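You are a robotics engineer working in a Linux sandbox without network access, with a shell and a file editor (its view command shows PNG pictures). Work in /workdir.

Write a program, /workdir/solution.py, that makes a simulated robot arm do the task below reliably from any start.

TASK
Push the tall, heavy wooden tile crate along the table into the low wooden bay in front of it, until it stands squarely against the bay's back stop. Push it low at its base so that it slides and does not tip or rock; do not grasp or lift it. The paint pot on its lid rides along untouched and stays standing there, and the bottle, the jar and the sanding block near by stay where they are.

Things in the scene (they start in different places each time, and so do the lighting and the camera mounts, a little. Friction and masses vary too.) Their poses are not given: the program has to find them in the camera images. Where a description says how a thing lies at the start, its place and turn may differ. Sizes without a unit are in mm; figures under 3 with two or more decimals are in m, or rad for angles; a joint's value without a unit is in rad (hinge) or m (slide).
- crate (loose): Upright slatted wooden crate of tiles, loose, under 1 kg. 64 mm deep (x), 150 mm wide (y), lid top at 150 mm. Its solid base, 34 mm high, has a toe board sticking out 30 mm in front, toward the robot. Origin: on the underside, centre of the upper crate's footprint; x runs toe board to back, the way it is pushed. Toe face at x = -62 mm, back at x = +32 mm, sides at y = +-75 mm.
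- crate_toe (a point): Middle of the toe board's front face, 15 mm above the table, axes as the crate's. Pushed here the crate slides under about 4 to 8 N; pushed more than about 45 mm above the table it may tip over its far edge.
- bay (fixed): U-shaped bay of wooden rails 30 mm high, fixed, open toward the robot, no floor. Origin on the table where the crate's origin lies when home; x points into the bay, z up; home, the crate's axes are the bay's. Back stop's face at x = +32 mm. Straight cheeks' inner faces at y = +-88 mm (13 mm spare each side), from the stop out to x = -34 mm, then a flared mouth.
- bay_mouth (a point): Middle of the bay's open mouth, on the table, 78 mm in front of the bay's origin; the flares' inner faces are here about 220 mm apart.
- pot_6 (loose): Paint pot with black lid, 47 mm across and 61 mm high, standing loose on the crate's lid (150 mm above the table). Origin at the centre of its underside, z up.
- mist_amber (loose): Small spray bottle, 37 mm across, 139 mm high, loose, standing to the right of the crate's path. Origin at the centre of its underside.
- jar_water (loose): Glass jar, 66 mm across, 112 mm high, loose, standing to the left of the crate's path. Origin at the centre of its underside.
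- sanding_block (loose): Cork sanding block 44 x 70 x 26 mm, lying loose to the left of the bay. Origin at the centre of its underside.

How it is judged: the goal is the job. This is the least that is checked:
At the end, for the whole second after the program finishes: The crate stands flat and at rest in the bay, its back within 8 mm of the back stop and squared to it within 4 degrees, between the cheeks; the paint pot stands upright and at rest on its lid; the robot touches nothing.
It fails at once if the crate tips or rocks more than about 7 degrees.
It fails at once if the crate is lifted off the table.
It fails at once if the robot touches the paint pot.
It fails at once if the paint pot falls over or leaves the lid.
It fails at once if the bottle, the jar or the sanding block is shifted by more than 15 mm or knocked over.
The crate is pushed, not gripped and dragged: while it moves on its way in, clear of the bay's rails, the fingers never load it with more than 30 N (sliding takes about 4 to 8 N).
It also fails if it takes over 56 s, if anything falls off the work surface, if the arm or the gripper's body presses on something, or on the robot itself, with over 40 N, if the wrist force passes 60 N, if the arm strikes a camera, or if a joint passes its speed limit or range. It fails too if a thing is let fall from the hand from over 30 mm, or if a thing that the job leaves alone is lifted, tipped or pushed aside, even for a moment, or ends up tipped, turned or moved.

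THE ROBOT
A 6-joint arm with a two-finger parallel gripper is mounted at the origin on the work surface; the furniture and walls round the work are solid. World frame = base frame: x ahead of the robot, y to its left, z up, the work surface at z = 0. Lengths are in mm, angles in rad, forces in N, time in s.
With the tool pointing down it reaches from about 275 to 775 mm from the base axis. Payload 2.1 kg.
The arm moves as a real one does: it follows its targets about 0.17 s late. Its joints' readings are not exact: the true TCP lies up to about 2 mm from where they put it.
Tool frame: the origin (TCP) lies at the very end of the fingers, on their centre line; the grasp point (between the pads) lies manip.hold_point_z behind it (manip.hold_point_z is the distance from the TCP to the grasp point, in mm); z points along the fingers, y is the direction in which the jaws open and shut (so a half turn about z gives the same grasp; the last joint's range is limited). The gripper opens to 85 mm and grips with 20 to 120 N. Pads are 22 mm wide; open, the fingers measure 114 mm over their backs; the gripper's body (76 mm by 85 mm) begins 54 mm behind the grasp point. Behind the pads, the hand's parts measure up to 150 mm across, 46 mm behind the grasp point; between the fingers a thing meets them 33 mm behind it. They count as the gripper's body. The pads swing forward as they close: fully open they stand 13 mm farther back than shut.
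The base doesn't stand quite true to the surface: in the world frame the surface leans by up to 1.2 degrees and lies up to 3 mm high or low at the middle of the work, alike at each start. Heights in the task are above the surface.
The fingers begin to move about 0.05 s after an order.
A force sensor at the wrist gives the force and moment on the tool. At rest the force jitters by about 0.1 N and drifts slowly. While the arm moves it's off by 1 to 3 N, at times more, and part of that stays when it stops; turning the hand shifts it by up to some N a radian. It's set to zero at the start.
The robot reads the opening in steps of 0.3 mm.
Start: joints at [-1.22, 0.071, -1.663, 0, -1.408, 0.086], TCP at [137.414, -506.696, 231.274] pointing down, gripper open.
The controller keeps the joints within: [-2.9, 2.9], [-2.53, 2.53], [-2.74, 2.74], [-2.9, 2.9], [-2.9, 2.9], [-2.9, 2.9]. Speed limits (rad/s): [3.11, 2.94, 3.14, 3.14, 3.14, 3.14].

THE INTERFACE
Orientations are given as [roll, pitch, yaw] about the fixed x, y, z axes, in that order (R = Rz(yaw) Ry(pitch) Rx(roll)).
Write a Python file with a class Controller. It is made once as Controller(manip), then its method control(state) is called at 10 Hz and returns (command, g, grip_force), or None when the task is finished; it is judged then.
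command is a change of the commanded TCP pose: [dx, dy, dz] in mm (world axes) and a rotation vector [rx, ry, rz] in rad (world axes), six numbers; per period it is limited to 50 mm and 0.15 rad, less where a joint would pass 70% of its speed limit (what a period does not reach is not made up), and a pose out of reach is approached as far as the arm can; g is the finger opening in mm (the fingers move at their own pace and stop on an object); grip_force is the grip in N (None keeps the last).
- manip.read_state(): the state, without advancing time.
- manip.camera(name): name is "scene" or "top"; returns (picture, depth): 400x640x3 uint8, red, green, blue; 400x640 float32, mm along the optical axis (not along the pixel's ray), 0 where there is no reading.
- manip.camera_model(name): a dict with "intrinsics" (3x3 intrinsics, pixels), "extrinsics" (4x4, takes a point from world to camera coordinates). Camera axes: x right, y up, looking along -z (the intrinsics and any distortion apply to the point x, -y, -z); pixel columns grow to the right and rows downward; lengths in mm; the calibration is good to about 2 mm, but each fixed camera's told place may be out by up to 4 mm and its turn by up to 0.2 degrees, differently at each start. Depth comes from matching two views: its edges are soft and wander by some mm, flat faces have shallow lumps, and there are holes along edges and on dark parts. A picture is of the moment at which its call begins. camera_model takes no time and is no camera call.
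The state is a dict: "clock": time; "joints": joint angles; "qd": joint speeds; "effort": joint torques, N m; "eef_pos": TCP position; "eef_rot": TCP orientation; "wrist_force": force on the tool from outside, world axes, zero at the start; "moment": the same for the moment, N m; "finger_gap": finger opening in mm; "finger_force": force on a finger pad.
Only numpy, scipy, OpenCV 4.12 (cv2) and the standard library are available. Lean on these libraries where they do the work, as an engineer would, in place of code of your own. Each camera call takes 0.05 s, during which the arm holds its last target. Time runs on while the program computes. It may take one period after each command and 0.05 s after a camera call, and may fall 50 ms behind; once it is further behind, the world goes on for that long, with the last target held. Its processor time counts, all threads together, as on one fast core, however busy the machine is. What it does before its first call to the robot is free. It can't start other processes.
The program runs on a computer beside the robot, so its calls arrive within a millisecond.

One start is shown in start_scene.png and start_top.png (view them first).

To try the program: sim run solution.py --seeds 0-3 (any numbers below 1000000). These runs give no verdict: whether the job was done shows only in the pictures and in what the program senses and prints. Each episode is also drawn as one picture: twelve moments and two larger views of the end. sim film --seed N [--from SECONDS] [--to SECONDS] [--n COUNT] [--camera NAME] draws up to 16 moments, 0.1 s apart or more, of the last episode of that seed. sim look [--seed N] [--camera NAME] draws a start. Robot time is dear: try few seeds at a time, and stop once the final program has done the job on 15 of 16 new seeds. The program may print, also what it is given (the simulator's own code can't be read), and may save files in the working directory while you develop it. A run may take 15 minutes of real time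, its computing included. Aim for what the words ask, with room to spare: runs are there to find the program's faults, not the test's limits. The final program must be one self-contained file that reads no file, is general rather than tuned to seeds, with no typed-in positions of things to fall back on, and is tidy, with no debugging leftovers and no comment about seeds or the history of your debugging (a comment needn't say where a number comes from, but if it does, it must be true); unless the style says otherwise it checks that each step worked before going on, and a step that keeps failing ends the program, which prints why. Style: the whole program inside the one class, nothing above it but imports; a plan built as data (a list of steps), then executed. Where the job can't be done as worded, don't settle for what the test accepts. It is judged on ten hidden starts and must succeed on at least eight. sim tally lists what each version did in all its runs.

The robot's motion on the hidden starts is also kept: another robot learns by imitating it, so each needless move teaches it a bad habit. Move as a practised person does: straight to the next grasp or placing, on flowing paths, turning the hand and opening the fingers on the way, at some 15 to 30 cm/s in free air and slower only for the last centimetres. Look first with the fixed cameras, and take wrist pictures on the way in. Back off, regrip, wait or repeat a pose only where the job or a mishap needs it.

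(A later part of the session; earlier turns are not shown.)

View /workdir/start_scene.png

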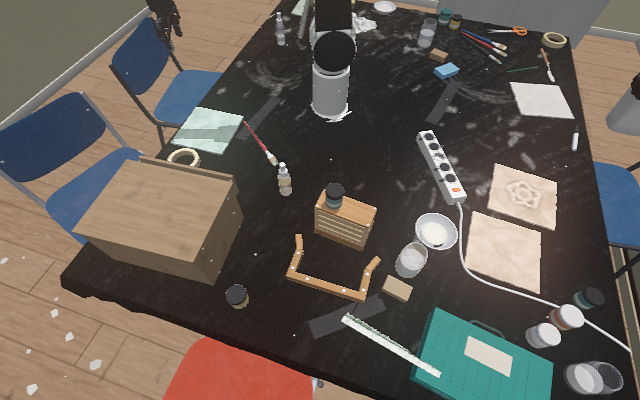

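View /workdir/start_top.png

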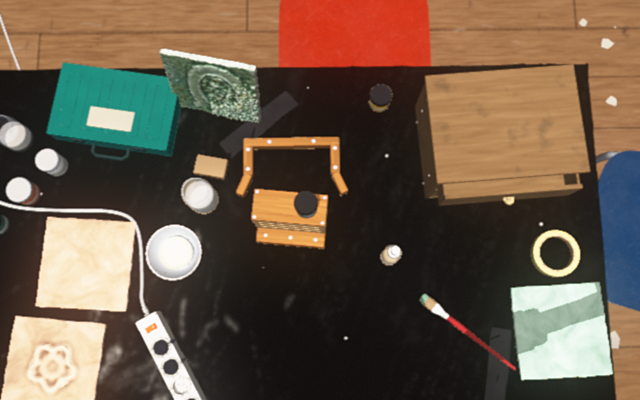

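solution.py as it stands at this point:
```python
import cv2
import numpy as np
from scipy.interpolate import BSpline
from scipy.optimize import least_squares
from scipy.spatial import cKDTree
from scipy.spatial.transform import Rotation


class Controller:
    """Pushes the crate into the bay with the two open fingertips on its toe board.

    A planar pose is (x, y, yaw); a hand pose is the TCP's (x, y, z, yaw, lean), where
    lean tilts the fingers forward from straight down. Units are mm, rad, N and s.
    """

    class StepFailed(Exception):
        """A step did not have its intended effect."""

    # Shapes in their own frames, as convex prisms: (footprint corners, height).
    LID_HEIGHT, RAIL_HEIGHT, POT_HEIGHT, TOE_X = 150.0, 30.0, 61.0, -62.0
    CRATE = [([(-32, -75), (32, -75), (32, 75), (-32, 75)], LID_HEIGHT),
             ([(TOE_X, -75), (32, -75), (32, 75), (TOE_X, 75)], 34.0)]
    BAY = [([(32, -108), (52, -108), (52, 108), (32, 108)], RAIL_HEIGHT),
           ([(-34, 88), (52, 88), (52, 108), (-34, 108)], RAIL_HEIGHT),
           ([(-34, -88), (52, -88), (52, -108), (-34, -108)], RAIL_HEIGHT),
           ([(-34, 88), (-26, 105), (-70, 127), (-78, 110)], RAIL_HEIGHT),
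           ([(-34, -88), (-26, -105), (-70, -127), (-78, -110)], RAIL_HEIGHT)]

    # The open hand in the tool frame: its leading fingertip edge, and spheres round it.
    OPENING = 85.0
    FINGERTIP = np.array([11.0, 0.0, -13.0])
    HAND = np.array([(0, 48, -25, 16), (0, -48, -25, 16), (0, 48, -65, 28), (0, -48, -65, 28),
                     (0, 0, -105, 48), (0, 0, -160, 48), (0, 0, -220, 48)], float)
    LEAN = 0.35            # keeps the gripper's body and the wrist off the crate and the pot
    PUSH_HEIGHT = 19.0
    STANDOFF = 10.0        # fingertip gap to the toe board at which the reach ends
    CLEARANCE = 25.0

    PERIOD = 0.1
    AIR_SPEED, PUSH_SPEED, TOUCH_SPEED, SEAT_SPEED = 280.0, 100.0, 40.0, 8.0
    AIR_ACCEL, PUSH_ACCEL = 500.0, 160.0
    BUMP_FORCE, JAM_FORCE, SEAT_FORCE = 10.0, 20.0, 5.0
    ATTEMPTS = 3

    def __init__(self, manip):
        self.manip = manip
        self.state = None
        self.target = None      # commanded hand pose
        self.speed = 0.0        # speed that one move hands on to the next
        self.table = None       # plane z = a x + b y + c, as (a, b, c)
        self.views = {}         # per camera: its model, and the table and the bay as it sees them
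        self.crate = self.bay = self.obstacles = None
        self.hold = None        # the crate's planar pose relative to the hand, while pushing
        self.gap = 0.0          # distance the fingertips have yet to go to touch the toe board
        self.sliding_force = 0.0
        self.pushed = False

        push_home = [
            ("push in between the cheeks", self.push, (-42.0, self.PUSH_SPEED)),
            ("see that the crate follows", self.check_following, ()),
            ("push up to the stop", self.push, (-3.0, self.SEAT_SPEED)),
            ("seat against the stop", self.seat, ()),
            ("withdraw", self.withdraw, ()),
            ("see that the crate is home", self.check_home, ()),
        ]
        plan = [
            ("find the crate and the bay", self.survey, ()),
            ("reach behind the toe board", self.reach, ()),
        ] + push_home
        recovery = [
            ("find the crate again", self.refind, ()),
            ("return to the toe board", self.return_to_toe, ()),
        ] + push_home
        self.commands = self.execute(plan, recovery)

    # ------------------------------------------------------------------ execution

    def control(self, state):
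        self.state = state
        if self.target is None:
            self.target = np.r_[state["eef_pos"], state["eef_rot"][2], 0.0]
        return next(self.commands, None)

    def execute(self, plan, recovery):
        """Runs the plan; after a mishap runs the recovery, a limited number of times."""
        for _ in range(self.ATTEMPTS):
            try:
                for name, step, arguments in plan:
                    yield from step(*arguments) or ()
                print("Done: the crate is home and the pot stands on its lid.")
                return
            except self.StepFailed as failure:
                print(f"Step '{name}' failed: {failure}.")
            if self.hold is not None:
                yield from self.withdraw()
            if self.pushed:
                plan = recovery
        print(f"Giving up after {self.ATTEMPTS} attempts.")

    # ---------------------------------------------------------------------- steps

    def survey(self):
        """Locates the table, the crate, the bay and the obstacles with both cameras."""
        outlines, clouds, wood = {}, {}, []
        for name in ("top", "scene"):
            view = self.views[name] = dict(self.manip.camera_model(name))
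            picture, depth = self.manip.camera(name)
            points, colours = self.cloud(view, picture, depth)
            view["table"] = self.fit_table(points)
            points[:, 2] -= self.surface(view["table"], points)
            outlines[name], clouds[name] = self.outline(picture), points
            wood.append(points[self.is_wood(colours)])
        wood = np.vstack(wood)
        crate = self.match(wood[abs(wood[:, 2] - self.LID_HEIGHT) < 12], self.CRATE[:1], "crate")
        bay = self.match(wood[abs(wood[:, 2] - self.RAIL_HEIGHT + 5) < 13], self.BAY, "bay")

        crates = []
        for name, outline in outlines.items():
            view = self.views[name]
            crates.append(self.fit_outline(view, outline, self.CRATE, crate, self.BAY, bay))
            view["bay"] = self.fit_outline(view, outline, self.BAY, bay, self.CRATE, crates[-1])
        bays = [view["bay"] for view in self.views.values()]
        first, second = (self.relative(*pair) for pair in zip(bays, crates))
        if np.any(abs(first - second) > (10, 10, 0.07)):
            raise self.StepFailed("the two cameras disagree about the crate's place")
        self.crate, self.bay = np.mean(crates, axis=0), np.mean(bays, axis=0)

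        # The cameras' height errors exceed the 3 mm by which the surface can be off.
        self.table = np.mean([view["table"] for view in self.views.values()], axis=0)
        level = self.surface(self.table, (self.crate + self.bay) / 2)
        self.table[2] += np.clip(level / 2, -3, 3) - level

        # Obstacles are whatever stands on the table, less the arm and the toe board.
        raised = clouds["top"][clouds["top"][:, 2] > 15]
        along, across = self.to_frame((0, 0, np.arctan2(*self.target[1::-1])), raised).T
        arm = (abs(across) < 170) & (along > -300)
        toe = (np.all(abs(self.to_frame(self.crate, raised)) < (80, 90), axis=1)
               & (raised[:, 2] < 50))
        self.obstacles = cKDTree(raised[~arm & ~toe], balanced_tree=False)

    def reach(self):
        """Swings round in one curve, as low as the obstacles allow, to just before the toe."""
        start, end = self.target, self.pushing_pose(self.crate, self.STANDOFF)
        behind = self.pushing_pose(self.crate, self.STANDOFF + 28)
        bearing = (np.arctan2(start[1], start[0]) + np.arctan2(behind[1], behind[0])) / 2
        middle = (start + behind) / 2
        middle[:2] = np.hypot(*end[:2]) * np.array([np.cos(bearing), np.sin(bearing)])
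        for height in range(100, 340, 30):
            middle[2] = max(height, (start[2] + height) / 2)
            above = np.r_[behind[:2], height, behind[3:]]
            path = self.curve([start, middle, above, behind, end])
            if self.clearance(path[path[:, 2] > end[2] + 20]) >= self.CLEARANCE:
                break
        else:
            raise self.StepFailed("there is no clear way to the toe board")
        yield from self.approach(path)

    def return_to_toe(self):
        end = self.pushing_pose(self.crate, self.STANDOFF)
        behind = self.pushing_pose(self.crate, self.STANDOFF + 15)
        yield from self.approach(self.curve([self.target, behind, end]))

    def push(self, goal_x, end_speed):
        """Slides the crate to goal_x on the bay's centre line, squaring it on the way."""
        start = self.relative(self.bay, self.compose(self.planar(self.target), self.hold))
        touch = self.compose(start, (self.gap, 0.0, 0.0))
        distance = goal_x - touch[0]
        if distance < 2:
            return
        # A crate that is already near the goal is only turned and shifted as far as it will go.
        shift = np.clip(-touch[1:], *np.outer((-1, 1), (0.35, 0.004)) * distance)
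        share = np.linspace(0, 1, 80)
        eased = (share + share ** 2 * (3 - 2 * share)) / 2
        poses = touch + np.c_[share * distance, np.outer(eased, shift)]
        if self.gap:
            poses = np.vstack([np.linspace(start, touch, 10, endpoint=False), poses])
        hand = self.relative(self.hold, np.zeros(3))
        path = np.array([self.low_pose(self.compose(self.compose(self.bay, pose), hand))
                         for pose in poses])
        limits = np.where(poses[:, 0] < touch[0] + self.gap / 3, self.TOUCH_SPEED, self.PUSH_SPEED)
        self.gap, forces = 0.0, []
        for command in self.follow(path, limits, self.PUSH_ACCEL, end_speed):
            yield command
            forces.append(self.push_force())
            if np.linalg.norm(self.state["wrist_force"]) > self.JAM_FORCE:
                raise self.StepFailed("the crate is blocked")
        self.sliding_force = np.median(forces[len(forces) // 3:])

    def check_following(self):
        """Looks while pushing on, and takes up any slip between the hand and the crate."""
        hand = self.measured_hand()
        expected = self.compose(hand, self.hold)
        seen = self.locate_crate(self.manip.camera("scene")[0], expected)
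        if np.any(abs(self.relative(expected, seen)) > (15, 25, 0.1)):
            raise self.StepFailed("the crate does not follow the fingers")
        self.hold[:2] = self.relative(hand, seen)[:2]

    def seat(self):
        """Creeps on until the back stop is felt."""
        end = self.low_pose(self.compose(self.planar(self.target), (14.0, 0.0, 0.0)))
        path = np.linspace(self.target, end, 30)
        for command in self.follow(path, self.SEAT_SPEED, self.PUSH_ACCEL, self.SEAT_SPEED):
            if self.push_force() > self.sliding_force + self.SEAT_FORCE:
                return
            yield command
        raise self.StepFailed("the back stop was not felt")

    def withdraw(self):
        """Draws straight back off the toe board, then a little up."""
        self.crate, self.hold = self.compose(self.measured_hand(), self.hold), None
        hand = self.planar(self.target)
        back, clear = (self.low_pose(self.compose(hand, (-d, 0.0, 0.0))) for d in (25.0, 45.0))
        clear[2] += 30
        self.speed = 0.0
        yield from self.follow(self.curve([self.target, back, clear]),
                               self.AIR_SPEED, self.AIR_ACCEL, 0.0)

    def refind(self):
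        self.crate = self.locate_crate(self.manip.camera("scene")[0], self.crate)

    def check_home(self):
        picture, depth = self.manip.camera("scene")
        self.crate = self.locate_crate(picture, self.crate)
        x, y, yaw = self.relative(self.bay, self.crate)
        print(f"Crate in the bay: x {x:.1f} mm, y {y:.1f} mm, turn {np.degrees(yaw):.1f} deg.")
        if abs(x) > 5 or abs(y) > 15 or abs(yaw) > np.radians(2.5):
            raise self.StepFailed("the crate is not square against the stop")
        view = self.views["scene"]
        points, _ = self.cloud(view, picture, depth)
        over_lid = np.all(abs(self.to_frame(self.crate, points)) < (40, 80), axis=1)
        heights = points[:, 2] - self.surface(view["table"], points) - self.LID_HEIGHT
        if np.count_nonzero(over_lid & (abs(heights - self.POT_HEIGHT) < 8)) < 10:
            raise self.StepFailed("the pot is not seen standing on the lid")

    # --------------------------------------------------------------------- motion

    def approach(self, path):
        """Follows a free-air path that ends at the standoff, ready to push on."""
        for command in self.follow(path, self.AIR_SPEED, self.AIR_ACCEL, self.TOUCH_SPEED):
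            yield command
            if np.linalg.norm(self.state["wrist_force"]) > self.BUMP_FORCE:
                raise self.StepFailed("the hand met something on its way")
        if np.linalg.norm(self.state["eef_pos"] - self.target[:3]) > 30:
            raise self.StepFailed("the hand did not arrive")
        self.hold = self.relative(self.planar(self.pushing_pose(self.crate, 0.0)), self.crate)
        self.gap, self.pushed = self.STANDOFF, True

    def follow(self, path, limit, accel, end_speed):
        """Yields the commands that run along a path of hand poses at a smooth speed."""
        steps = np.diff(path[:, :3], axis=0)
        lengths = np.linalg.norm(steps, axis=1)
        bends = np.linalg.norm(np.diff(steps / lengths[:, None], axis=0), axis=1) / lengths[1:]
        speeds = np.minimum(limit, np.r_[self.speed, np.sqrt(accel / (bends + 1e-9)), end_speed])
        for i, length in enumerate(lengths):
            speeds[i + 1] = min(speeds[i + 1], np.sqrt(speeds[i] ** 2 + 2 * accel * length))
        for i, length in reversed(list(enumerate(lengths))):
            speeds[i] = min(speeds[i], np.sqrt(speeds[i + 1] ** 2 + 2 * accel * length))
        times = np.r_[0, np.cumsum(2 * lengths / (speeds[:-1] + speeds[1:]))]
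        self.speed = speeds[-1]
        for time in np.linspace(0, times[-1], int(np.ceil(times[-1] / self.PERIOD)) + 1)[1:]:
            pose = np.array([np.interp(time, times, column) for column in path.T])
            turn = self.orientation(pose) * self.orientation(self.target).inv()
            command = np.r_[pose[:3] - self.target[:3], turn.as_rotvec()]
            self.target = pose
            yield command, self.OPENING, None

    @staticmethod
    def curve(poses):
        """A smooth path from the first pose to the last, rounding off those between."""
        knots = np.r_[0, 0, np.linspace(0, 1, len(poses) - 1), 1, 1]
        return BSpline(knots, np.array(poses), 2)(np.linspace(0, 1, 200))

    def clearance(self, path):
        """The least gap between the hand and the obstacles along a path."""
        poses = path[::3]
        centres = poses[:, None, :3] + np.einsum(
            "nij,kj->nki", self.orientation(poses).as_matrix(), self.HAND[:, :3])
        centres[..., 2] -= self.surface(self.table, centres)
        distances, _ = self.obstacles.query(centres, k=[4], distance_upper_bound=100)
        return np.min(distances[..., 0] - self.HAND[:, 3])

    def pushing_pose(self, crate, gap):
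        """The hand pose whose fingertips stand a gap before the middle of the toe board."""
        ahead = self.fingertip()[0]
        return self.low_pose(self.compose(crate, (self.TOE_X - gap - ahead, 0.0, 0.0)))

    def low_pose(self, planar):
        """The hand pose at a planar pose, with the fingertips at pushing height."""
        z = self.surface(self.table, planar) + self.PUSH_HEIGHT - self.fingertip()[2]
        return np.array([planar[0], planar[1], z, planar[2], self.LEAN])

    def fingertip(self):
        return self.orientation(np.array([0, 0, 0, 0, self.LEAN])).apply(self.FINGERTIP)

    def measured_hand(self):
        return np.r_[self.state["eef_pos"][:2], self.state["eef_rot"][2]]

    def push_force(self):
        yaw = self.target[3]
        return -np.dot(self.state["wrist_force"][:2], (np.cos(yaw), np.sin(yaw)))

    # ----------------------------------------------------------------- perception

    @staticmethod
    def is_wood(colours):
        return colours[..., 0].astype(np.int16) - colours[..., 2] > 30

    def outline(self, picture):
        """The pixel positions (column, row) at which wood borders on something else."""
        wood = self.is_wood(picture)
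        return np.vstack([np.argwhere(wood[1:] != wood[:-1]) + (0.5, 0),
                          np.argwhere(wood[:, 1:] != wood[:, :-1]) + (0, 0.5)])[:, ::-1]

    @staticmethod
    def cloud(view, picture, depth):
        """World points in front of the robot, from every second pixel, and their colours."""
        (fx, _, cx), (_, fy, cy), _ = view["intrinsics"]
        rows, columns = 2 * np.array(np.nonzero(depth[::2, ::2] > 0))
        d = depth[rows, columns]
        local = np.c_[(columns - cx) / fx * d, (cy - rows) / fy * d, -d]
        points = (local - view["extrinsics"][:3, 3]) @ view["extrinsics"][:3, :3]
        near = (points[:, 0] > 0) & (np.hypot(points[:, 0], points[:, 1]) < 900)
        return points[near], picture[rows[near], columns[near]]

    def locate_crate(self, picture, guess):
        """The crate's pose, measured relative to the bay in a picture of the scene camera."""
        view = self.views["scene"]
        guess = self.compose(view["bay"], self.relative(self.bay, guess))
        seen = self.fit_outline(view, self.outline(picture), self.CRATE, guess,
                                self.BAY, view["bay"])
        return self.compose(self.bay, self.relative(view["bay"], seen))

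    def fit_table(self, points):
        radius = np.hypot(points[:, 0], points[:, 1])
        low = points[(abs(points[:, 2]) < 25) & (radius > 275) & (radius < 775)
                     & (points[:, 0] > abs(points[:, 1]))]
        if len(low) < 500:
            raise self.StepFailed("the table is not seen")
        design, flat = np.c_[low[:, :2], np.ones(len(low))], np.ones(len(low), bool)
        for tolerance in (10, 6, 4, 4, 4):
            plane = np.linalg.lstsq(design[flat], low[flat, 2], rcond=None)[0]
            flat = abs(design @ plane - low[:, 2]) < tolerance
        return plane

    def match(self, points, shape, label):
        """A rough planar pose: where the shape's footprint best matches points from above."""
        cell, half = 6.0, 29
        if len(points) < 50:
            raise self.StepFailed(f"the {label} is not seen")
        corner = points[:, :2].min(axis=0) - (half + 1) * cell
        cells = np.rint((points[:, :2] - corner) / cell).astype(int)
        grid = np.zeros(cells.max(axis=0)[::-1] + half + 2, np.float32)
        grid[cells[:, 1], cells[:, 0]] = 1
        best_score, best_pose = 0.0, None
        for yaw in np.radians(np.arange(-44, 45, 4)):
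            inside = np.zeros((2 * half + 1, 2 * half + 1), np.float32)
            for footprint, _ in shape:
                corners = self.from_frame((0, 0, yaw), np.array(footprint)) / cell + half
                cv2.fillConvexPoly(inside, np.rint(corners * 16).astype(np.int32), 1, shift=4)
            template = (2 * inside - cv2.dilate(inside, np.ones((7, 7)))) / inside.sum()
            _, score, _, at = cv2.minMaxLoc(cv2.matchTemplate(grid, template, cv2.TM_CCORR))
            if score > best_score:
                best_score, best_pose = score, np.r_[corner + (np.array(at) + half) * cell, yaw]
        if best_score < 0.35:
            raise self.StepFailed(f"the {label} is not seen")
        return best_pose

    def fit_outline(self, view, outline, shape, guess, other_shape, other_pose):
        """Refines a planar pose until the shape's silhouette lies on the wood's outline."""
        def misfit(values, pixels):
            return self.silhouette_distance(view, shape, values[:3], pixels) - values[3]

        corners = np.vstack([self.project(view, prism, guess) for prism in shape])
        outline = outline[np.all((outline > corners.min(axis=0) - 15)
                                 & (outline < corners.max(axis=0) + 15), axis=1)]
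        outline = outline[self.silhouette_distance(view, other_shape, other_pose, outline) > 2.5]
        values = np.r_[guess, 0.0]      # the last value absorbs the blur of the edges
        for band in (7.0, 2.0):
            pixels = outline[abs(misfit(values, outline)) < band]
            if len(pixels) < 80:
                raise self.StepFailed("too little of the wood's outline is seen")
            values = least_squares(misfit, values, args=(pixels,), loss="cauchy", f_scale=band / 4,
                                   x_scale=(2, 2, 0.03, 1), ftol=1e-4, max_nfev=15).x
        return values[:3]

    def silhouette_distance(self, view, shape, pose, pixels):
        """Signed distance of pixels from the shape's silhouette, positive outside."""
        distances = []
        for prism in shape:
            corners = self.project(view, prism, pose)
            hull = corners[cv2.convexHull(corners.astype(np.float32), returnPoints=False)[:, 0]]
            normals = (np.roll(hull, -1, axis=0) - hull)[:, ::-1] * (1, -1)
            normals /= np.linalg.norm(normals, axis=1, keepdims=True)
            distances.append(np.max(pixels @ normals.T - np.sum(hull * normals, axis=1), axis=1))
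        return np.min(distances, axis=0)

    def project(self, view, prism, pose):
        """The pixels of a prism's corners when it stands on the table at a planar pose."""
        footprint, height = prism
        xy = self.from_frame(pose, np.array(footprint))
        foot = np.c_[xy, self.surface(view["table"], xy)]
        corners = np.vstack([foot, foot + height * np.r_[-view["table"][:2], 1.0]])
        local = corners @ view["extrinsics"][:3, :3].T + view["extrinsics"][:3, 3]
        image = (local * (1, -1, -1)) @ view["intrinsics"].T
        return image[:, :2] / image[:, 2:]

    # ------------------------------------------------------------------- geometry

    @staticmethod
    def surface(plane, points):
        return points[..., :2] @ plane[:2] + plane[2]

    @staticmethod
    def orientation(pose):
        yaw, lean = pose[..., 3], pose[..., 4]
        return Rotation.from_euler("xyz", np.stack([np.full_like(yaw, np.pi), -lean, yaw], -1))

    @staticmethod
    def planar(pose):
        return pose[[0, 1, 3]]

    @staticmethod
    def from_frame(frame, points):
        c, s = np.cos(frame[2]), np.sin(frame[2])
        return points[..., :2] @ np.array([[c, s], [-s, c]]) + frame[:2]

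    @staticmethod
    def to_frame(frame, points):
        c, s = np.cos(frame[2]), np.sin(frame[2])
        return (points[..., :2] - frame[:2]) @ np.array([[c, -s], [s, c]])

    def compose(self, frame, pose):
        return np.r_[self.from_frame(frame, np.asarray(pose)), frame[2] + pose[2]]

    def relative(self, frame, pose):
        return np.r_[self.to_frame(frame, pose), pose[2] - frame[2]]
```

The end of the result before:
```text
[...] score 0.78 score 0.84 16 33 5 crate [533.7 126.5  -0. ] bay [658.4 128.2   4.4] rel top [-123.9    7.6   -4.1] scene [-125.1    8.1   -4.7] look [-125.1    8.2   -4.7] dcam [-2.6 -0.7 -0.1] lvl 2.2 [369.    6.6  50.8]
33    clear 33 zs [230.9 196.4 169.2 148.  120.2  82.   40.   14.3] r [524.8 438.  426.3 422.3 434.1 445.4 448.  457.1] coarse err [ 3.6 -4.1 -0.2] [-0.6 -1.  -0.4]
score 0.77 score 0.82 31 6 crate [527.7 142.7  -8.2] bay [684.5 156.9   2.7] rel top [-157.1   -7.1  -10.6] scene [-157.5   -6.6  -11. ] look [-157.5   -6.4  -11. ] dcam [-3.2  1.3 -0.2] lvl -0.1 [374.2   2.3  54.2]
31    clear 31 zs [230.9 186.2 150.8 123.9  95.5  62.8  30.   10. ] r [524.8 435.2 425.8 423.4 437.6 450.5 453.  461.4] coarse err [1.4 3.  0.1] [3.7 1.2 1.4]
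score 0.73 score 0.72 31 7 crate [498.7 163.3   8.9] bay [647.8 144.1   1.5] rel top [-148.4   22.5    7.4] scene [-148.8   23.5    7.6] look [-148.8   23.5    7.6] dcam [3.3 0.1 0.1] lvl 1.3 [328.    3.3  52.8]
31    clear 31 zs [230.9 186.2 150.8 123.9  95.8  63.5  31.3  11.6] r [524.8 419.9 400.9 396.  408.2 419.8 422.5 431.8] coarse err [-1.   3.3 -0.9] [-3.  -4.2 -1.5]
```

```bash
cd /workdir; sed -i 's/range(100, 340, 30)/range(130, 340, 30)/' solution.py
cat > tail.py <<'E'

Base=Controller
class Controller(Base):
    def control(self, st):
        o=super().control(st)
        np.set_printoptions(precision=1,suppress=True,linewidth=200)
        if self.bay is not None and st['eef_pos'][2]<70:
            r=self.relative(self.bay,self.measured_hand())
            print('%.2f'%st['clock'],np.r_[r[:2],np.degrees(r[2]),st['eef_pos'][2]],'cmd %.1f'%(np.linalg.norm(o[0][:3]) if o else 0),'F',st['wrist_force'],'Mz %.2f'%st['moment'][2],'j3 %.2f'%st['joints'][2],'gap %.1f'%st['finger_gap'])
        return o
    def check_following(self):
        h=self.hold.copy();super().check_following();print('slip',self.hold-h,'rel',self.relative(self.bay,self.crate),'Fs',self.sliding_force)
E
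cat solution.py tail.py > dev.py; sim run dev.py --seeds 0-1
```

```text
seed 0: ran (8.78 s, 0.08 s of it while the program computed)
  peaks (forces smoothed over 0.04 s; joint_speed as a share of its limit): {'wrist_N': 18.54, 'joint_speed': 0.25}
  printed:
    3.48 [-235.4   15.6    5.1   68.3] cmd 16.9 F [-1.4  0.9 -0.4] Mz 0.01 j3 -2.51 gap 85.1
    3.58 [-233.8   16.9    5.2   51.2] cmd 12.3 F [-1.4 -0.7 -0.4] Mz 0.01 j3 -2.52 gap 85.1
    3.68 [-231.2   17.1    5.3   33.7] cmd 9.6 F [-1.3 -0.7 -0.3] Mz 0.01 j3 -2.52 gap 85.1
    3.78 [-227.2   16.8    5.4   19.4] cmd 6.3 F [-1.4 -1.3  0. ] Mz -0.00 j3 -2.51 gap 85.1
    3.88 [-220.6   17.3    5.3   11.1] cmd 3.8 F [-0.5 -0.7 -1. ] Mz 0.01 j3 -2.49 gap 85.1
    3.98 [-214.    17.8    5.3    7.3] cmd 3.8 F [-1.9 -0.3 -0.1] Mz 0.01 j3 -2.48 gap 85.1
    4.08 [-208.2   18.4    5.3    6.6] cmd 3.3 F [-1.1 -1.2 -0.4] Mz 0.01 j3 -2.46 gap 85.1
    4.18 [-203.2   18.8    5.3    7. ] cmd 3.9 F [-1.  -1.3 -0.5] Mz 0.01 j3 -2.45 gap 85.1
    4.28 [-199.3   19.     5.2    7. ] cmd 5.3 F [-1.1 -0.5 -0.7] Mz 0.00 j3 -2.44 gap 85.1
    4.38 [-195.8   18.6    5.1    6.6] cmd 6.7 F [-6.   0.5  2.4] Mz 0.10 j3 -2.43 gap 85.1
    4.48 [-190.9   18.1    4.9    6.6] cmd 8.1 F [-4.6  1.   1.6] Mz 0.13 j3 -2.42 gap 85.1
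    4.58 [-184.9   17.1    4.6    6.5] cmd 9.3 F [-4.3  0.6  2.2] Mz 0.17 j3 -2.40 gap 85.1
    4.68 [-177.7   15.5    4.2    6.3] cmd 9.4 F [-5.1 -0.6  3. ] Mz 0.18 j3 -2.38 gap 85.1
    4.78 [-169.4   13.4    3.7    6.1] cmd 9.4 F [-4.8  0.3  1.9] Mz 0.18 j3 -2.36 gap 85.1
    4.88 [-160.6   11.     3.     5.8] cmd 9.4 F [-3.7  0.1  2.7] Mz 0.18 j3 -2.34 gap 85.1
    4.98 [-151.6    8.6    2.4    5.7] cmd 9.4 F [-3.2  0.7  2.7] Mz 0.17 j3 -2.31 gap 85.1
    5.08 [-142.6    6.2    1.8    5.6] cmd 9.4 F [-4.1  0.6  0.7] Mz 0.16 j3 -2.29 gap 85.1
    5.18 [-133.5    4.1    1.2    5.5] cmd 9.4 F [-4.3 -1.1  0.6] Mz 0.13 j3 -2.27 gap 85.1
    slip [-1.   1.4  0. ] rel [-130.8   25.2    0.1] Fs 4.258776606048922
    5.28 [-124.2    2.3    0.6    5.5] cmd 9.5 F [-3.2 -0.4 -0.1] Mz 0.09 j3 -2.24 gap 85.1
    5.43 [-112.1    0.2    0.1    5.2] cmd 8.7 F [-4.7  0.1  2.7] Mz 0.06 j3 -2.21 gap 85.1
    5.53 [-105.    -0.2    0.     5.3] cmd 7.2 F [-3.4 -0.6 -1.2] Mz 0.01 j3 -2.19 gap 85.1
    5.63 [-96.6  -0.5   0.    5.2] cmd 5.8 F [-4.4  0.3 -1.5] Mz 0.03 j3 -2.16 gap 85.1
    5.73 [-88.7  -0.9  -0.    5. ] cmd 4.4 F [-2.5 -0.8  1.3] Mz 0.03 j3 -2.14 gap 85.1
    5.83 [-82.2  -1.3  -0.    4.9] cmd 2.9 F [-3.3 -0.6 -0.3] Mz 0.01 j3 -2.12 gap 85.1
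    5.93 [-77.1  -1.5  -0.    4.8] cmd 1.5 F [-2.6  0.   0.1] Mz 0.01 j3 -2.11 gap 85.1
    6.03 [-73.5  -1.6  -0.    4.8] cmd 0.8 F [-3.2 -0.1 -0.7] Mz 0.02 j3 -2.10 gap 85.1
    6.13 [-71.2  -1.6  -0.    4.8] cmd 0.8 F [-3.8 -0.2 -1.3] Mz 0.01 j3 -2.09 gap 85.1
    6.23 [-69.9  -1.6   0.    4.8] cmd 0.8 F [-3.6 -0.6 -1.7] Mz -0.00 j3 -2.09 gap 85.1
    6.33 [-69.   -1.6   0.    4.9] cmd 0.8 F [-3.4 -0.5 -2.3] Mz 0.00 j3 -2.08 gap 85.1
    6.43 [-68.1  -1.6   0.    4.9] cmd 0.8 F [-3.4 -0.4 -2.5] Mz -0.01 j3 -2.08 gap 85.1
    6.53 [-67.3  -1.6   0.    4.9] cmd 0.8 F [-3.5 -0.7 -2.2] Mz 0.00 j3 -2.08 gap 85.1
    6.63 [-66.7  -1.6  -0.    4.7] cmd 0.8 F [-7.8  1.8  0.7] Mz 0.01 j3 -2.08 gap 85.1
    6.73 [-66.4  -1.5  -0.1   4.6] cmd 2.3 F [-13.1   3.1   5.3] Mz -0.12 j3 -2.08 gap 85.1
    6.83 [-66.2  -1.5  -0.1   4.5] cmd 6.9 F [-17.7   4.3   9.2] Mz -0.21 j3 -2.07 gap 85.1
    6.93 [-66.5  -1.5  -0.1   4.6] cmd 11.5 F [-5.6  2.5  2.3] Mz -0.03 j3 -2.08 gap 85.1
    7.03 [-70.2  -1.9  -0.1   5.4] cmd 15.0 F [-0.  -1.6 -0.6] Mz -0.00 j3 -2.09 gap 85.1
    7.13 [-79.4  -2.2  -0.1   8. ] cmd 11.6 F [-1.7 -0.   0.3] Mz 0.00 j3 -2.11 gap 85.1
    7.23 [-89.8  -2.   -0.   14.9] cmd 6.9 F [-1.3  1.  -1.1] Mz 0.00 j3 -2.14 gap 85.1
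    7.33 [-98.   -1.6   0.1  24.1] cmd 2.3 F [-1.  -1.  -0.6] Mz 0.00 j3 -2.17 gap 85.1
    Crate in the bay: x 2.3 mm, y -1.2 mm, turn -0.0 deg.
    Done: the crate is home and the pot stands on its lid.
    7.43 [-103.5   -1.3    0.    31.5] cmd 0.0 F [-1.5  0.1 -0.2] Mz -0.00 j3 -2.18 gap 85.1
seed 1: ran (8.61 s, 0.11 s of it while the program computed)
  peaks (forces smoothed over 0.04 s; joint_speed as a share of its limit): {'wrist_N': 14.08, 'joint_speed': 0.25}
  printed:
    3.21 [-253.4   -0.3   -3.    68.7] cmd 17.3 F [ 1.3  0.8 -1.7] Mz 0.02 j3 -2.60 gap 85.1
    3.31 [-251.4    0.5   -2.8   50.5] cmd 12.5 F [-0.7  2.2 -0.2] Mz 0.02 j3 -2.61 gap 85.1
    3.41 [-248.9    0.7   -2.7   32.3] cmd 9.7 F [1.  0.6 0.3] Mz 0.02 j3 -2.62 gap 85.1
    3.51 [-245.1    0.5   -2.7   17.6] cmd 6.3 F [-1.5  1.3 -0.2] Mz 0.02 j3 -2.61 gap 85.1
    3.61 [-238.6    0.2   -2.7    9. ] cmd 3.9 F [ 0.2  1.3 -1.5] Mz 0.03 j3 -2.59 gap 85.1
    3.71 [-232.1   -0.2   -2.7    4.9] cmd 3.9 F [ 0.2  1.2 -0.7] Mz 0.03 j3 -2.57 gap 85.1
    3.81 [-226.5   -0.5   -2.8    4. ] cmd 3.9 F [-0.1  1.2 -0.3] Mz 0.02 j3 -2.55 gap 85.1
    3.91 [-221.2   -1.    -2.8    4.6] cmd 4.4 F [-1.1  1.2  0.3] Mz 0.02 j3 -2.54 gap 85.1
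    4.01 [-216.8   -1.4   -2.8    4.7] cmd 5.8 F [-3.7  1.3  0.6] Mz 0.22 j3 -2.53 gap 85.1
    4.11 [-212.7   -1.7   -2.7    4.5] cmd 7.4 F [-3.5  0.4  3.7] Mz -0.02 j3 -2.51 gap 85.1
    4.21 [-207.3   -1.7   -2.6    4.4] cmd 8.9 F [-4.  -0.7  4.3] Mz -0.04 j3 -2.50 gap 85.1
    4.31 [-200.6   -1.6   -2.5    4.2] cmd 9.8 F [-3.5 -0.5  4.7] Mz -0.06 j3 -2.48 gap 85.1
    4.41 [-192.5   -1.5   -2.3    4.1] cmd 9.8 F [-4.9 -0.1  6.4] Mz -0.05 j3 -2.45 gap 85.1
    4.51 [-183.5   -1.4   -2.1    3.7] cmd 9.8 F [-4.2  0.1  5.5] Mz -0.06 j3 -2.43 gap 85.1
    4.61 [-174.    -1.2   -1.8    3.5] cmd 9.8 F [-3.4 -0.5  5.6] Mz -0.05 j3 -2.40 gap 85.1
    4.71 [-164.3   -1.1   -1.4    3.3] cmd 9.8 F [-3.3 -1.9  4.8] Mz -0.04 j3 -2.37 gap 85.1
    4.81 [-154.5   -0.9   -1.1    3.1] cmd 9.8 F [-4.2 -0.1  5.8] Mz -0.05 j3 -2.34 gap 85.1
    4.91 [-144.7   -0.7   -0.8    2.9] cmd 9.8 F [-4.5 -0.5  4.7] Mz -0.04 j3 -2.31 gap 85.1
    5.01 [-135.    -0.6   -0.5    2.8] cmd 9.8 F [-4.7 -0.3  4.8] Mz -0.02 j3 -2.28 gap 85.1
    slip [ 1.  -0.3  0. ] rel [-148.7   -5.    -0. ] Fs 4.042940056109979
    5.11 [-125.1   -0.4   -0.3    2.7] cmd 9.2 F [-3.4  0.2  3.1] Mz -0.02 j3 -2.25 gap 85.1
    5.26 [-112.3   -0.3   -0.1    2.3] cmd 8.2 F [-4.4  0.9  3.8] Mz -0.00 j3 -2.22 gap 85.1
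    5.36 [-105.3   -0.2   -0.     2.4] cmd 6.8 F [-3.  -0.8 -0.4] Mz -0.00 j3 -2.20 gap 85.1
    5.46 [-97.3  -0.1  -0.    2.3] cmd 5.5 F [-2.6  0.1 -0.6] Mz 0.00 j3 -2.17 gap 85.1
    5.56 [-89.8  -0.    0.    2.1] cmd 4.1 F [-1.5  0.2  1.3] Mz 0.00 j3 -2.15 gap 85.1
    5.66 [-83.6   0.    0.    2. ] cmd 2.8 F [-2.8  0.3  0.7] Mz -0.00 j3 -2.13 gap 85.1
    5.76 [-78.8   0.    0.    1.9] cmd 1.4 F [-3.1  0.7  0.2] Mz -0.00 j3 -2.12 gap 85.1
    5.86 [-75.3   0.    0.    1.9] cmd 0.8 F [-2.5  0.1 -0.1] Mz -0.00 j3 -2.11 gap 85.1
    5.96 [-73.2   0.1   0.    1.9] cmd 0.8 F [-3.2  0.5 -0.7] Mz 0.01 j3 -2.10 gap 85.1
    6.06 [-71.9   0.1  -0.    1.9] cmd 0.8 F [-2.6  0.1 -1. ] Mz 0.00 j3 -2.10 gap 85.1
    6.16 [-71.    0.1  -0.    1.9] cmd 0.8 F [-2.2  0.6 -2.2] Mz 0.00 j3 -2.09 gap 85.1
    6.26 [-70.1   0.1  -0.    1.9] cmd 0.8 F [-2.8  0.9 -1.9] Mz 0.01 j3 -2.09 gap 85.1
    6.36 [-69.3   0.1  -0.    1.9] cmd 0.8 F [-2.8  0.8 -2.4] Mz 0.01 j3 -2.09 gap 85.1
    6.46 [-68.5   0.1  -0.    1.9] cmd 0.8 F [-3.8  1.1 -2. ] Mz 0.01 j3 -2.09 gap 85.1
    6.56 [-68.1   0.1  -0.    1.7] cmd 2.3 F [-8.8  0.7  3.3] Mz -0.04 j3 -2.09 gap 85.1
    6.66 [-68.    0.2  -0.    1.6] cmd 6.9 F [-12.9   0.8   7.5] Mz -0.09 j3 -2.08 gap 85.1
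    6.76 [-68.3   0.2  -0.    1.7] cmd 11.5 F [-2.6  1.9  1.1] Mz -0.01 j3 -2.09 gap 85.1
    6.86 [-72.1   0.1  -0.    2.5] cmd 15.0 F [ 0.9  2.5 -0.3] Mz 0.02 j3 -2.10 gap 85.1
    6.96 [-81.4  -0.1  -0.    5.2] cmd 11.6 F [-1.3  2.2  0.1] Mz 0.03 j3 -2.12 gap 85.1
    7.06 [-91.8  -0.3  -0.1  12.2] cmd 6.9 F [ 0.1  0.7 -0.7] Mz 0.01 j3 -2.15 gap 85.1
    7.16 [-100.1   -0.4   -0.1   21.2] cmd 2.3 F [-1.   2.8  0. ] Mz 0.02 j3 -2.18 gap 85.1
    Crate in the bay: x 2.5 mm, y -0.5 mm, turn 0.1 deg.
    Done: the crate is home and the pot stands on its lid.
    7.26 [-105.4   -0.3   -0.1   28.7] cmd 0.0 F [-0.4  0.5  0.2] Mz 0.01 j3 -2.19 gap 85.1
seed 0 drawn, picture: /workdir/pics/film_11_0.png
seed 1 drawn, picture: /workdir/pics/film_11_1.png
2 run
```

View /workdir/pics/film_11_0.png

```bash
cd /workdir; sim film --seed 1 --from 2.4 --to 7.2 --n 12 --camera top; sim look --camera foo
```

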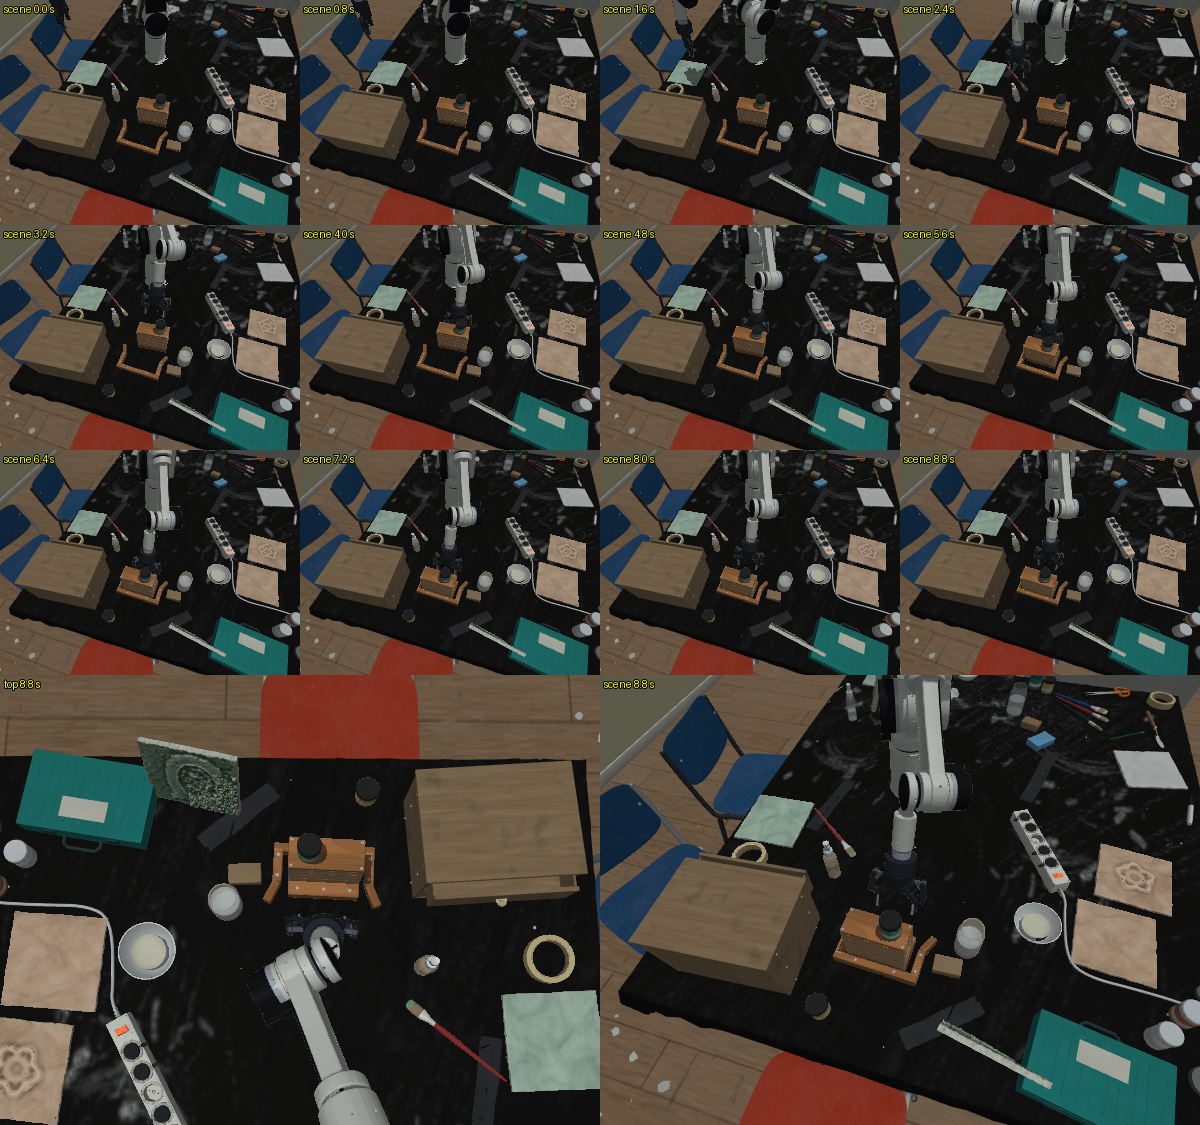

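```text
picture: /workdir/pics/part_0_1.png
refused: cameras: scene, top
```

View /workdir/pics/part_0_1.png

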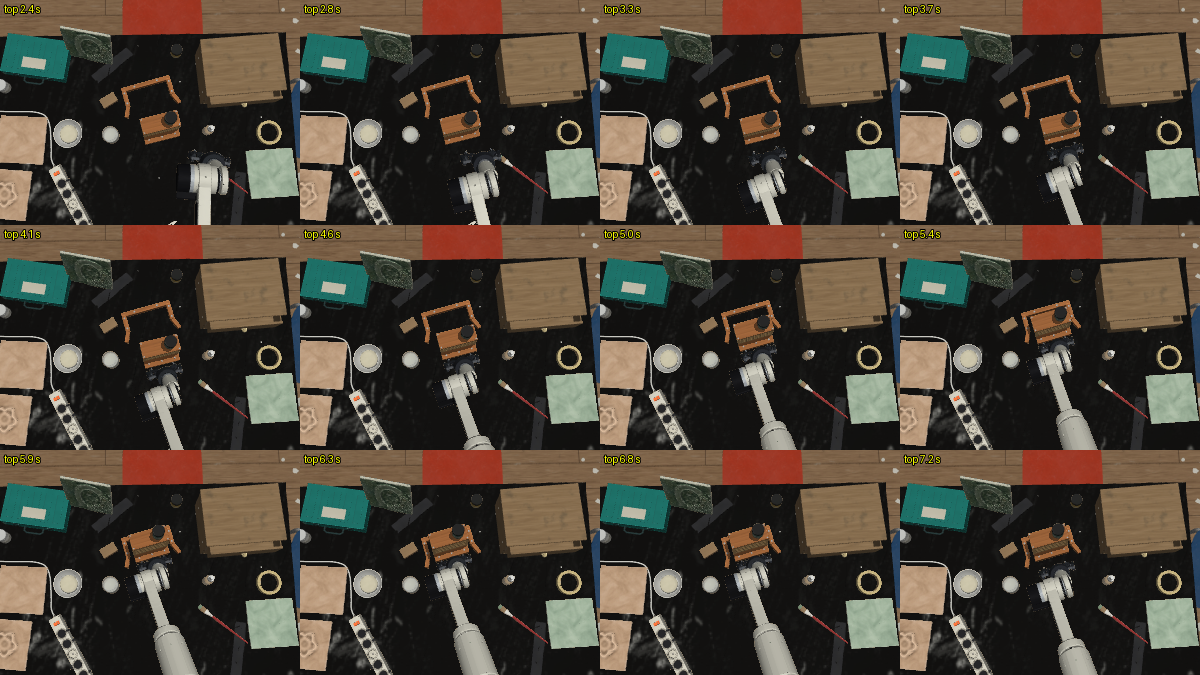

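```bash
cd /workdir; python3 - <<'E'
s=open('solution.py').read()
def rep(a,b):
    global s
    assert s.count(a)==1,a
    s=s.replace(a,b)
def between(a,b,new):
    global s
    i=s.index(a);j=s.index(b,i);s=s[:i]+new+s[j:]
rep('''intended effect."""
''','''intended effect."""

    class BeyondRecovery(StepFailed):
        """A failure that pushing again cannot put right."""
''')
between('        push_home = [','        self.commands','''        enter = [("push in between the cheeks", self.push, (-42.0, self.PUSH_SPEED))]
        finish = [
            ("push up to the stop", self.push, (-3.0, self.SEAT_SPEED)),
            ("seat against the stop", self.seat, ()),
            ("withdraw", self.withdraw, ()),
            ("see that the crate is home", self.check_home, ()),
            ("see that the pot stands", self.check_pot, ()),
        ]
        plan = [
            ("find the crate and the bay", self.survey, ()),
            ("reach behind the toe board", self.reach, ()),
            *enter,
            ("see that the crate follows", self.check_following, ()),
            *finish,
        ]
        recovery = [
            ("find the crate again", self.refind, ()),
            ("return to the toe board", self.return_to_toe, ()),
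            *enter,
            *finish,
        ]
''')
rep('''failed: {failure}.")
''','''failed: {failure}.")
                if isinstance(failure, self.BeyondRecovery):
                    return
''')
rep('seen = self.locate_crate(self.manip.camera("scene")[0], expected)','seen = self.locate_crate("scene", expected)')
rep('(15, 25, 0.1)','(12, 20, 0.1)')
between('    def refind','        x, y, yaw = self.relative(self.bay, self.crate)','''    def refind(self):
        self.crate = self.locate_crate("top", self.crate)

    def check_home(self):
        self.refind()
''')
rep("abs(x) > 5 or","abs(x) > 4.5 or")
rep('''        view = self.views["scene"]
        points, _ = self.cloud(view, picture, depth)
''','''
    def check_pot(self):
        view = self.views["scene"]
        points, _ = self.cloud(view, *self.manip.camera("scene"))
''')
rep('self.StepFailed("the pot is','self.BeyondRecovery("the pot is')
between('    def locate_crate','        guess = self.compose','''    def locate_crate(self, camera, guess):
        """The crate's pose, measured relative to the bay so that the camera's error cancels."""
        view, (picture, _) = self.views[camera], self.manip.camera(camera)
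''')
rep("self.sliding_force = np.median(forces[len(forces) // 3:])","self.sliding_force = max(self.sliding_force, np.median(forces[len(forces) // 3:]))")
rep("(14.0, 0.0, 0.0)))","(self.gap + 14, 0.0, 0.0)))")
rep('''                raise self.StepFailed("the hand met something on its way")
''','''                passed = np.argmin(np.linalg.norm(path[:, :3] - self.target[:3], axis=1))
                way_back = path[max(passed - 40, 0):passed]
                if len(way_back) > 1:
                    yield from self.follow(np.vstack([self.target, way_back[::-1]]),
                                           self.AIR_SPEED, 4 * self.AIR_ACCEL, 0.0)
                raise self.BeyondRecovery("the hand met something on its way")
''')
rep('self.StepFailed("the hand did not','self.BeyondRecovery("the hand did not')
rep("BUMP_FORCE, JAM_FORCE, SEAT_FORCE = 10.0,","BUMP_FORCE, JAM_FORCE, SEAT_FORCE = 12.0,")
rep("        # A crate that is already near the goal is only turned and shifted as far as it will go.","        # Sideways shift and turn are limited, per mm pushed, to what the crate will follow.")
open('solution.py','w').write(s)
E
cat > fault.py <<'E'

Base=Controller
class Controller(Base):
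    n=0
    def seat(self):
        return super().seat()
    def push(self,g,v):
        self.n+=1
        return super().push(-24.0 if self.n==2 else g,v)
E
cat > fault2.py <<'E'

Base=Controller
class Controller(Base):
    def check_following(self):
        raise self.StepFailed('injected')
    n=0
    def push(self,g,v):
        self.n+=1
        return super().push(-95.0 if self.n==1 else g,v)
E
cat solution.py fault.py > dev.py; sim run dev.py --seeds 2;cat solution.py fault2.py > dev.py; sim run dev.py --seeds 7; sim run solution.py --seeds 3-6
```

```text
seed 2: ran (12.65 s, 0.05 s of it while the program computed)
  peaks (forces smoothed over 0.04 s; joint_speed as a share of its limit): {'wrist_N': 21.74, 'joint_speed': 0.24}
  printed:
    Step 'seat against the stop' failed: the back stop was not felt.
    Crate in the bay: x 0.3 mm, y 0.2 mm, turn 0.1 deg.
    Done: the crate is home and the pot stands on its lid.
seed 2 drawn, picture: /workdir/pics/film_12_2.png
1 run
seed 7: ran (10.94 s, 0.09 s of it while the program computed)
  peaks (forces smoothed over 0.04 s; joint_speed as a share of its limit): {'wrist_N': 13.0, 'joint_speed': 0.24}
  printed:
    Step 'see that the crate follows' failed: injected.
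    Crate in the bay: x 0.1 mm, y 1.1 mm, turn 0.4 deg.
    Done: the crate is home and the pot stands on its lid.
seed 7 drawn, picture: /workdir/pics/film_13_7.png
1 run
seed 3: ran (8.95 s)
  peaks (forces smoothed over 0.04 s; joint_speed as a share of its limit): {'wrist_N': 18.41, 'joint_speed': 0.26}
  printed:
    Crate in the bay: x 0.3 mm, y -1.3 mm, turn 0.5 deg.
    Done: the crate is home and the pot stands on its lid.
seed 4: ran (8.83 s, 0.08 s of it while the program computed)
  peaks (forces smoothed over 0.04 s; joint_speed as a share of its limit): {'wrist_N': 13.68, 'joint_speed': 0.28}
  printed:
    Crate in the bay: x -0.9 mm, y -0.6 mm, turn 0.1 deg.
    Done: the crate is home and the pot stands on its lid.
seed 5: ran (9.22 s, 0.07 s of it while the program computed)
  peaks (forces smoothed over 0.04 s; joint_speed as a share of its limit): {'wrist_N': 18.93, 'joint_speed': 0.24}
  printed:
    Crate in the bay: x 0.2 mm, y -1.1 mm, turn 0.1 deg.
    Done: the crate is home and the pot stands on its lid.
seed 6: ran (8.67 s, 0.12 s of it while the program computed)
  peaks (forces smoothed over 0.04 s; joint_speed as a share of its limit): {'wrist_N': 15.59, 'joint_speed': 0.24}
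  printed:
    Crate in the bay: x 0.5 mm, y -0.7 mm, turn 0.5 deg.
    Done: the crate is home and the pot stands on its lid.
seed 3 drawn, picture: /workdir/pics/film_17_3.png
seed 4 drawn, picture: /workdir/pics/film_17_4.png
seed 5 drawn, picture: /workdir/pics/film_17_5.png
seed 6 drawn, picture: /workdir/pics/film_17_6.png
4 run
```

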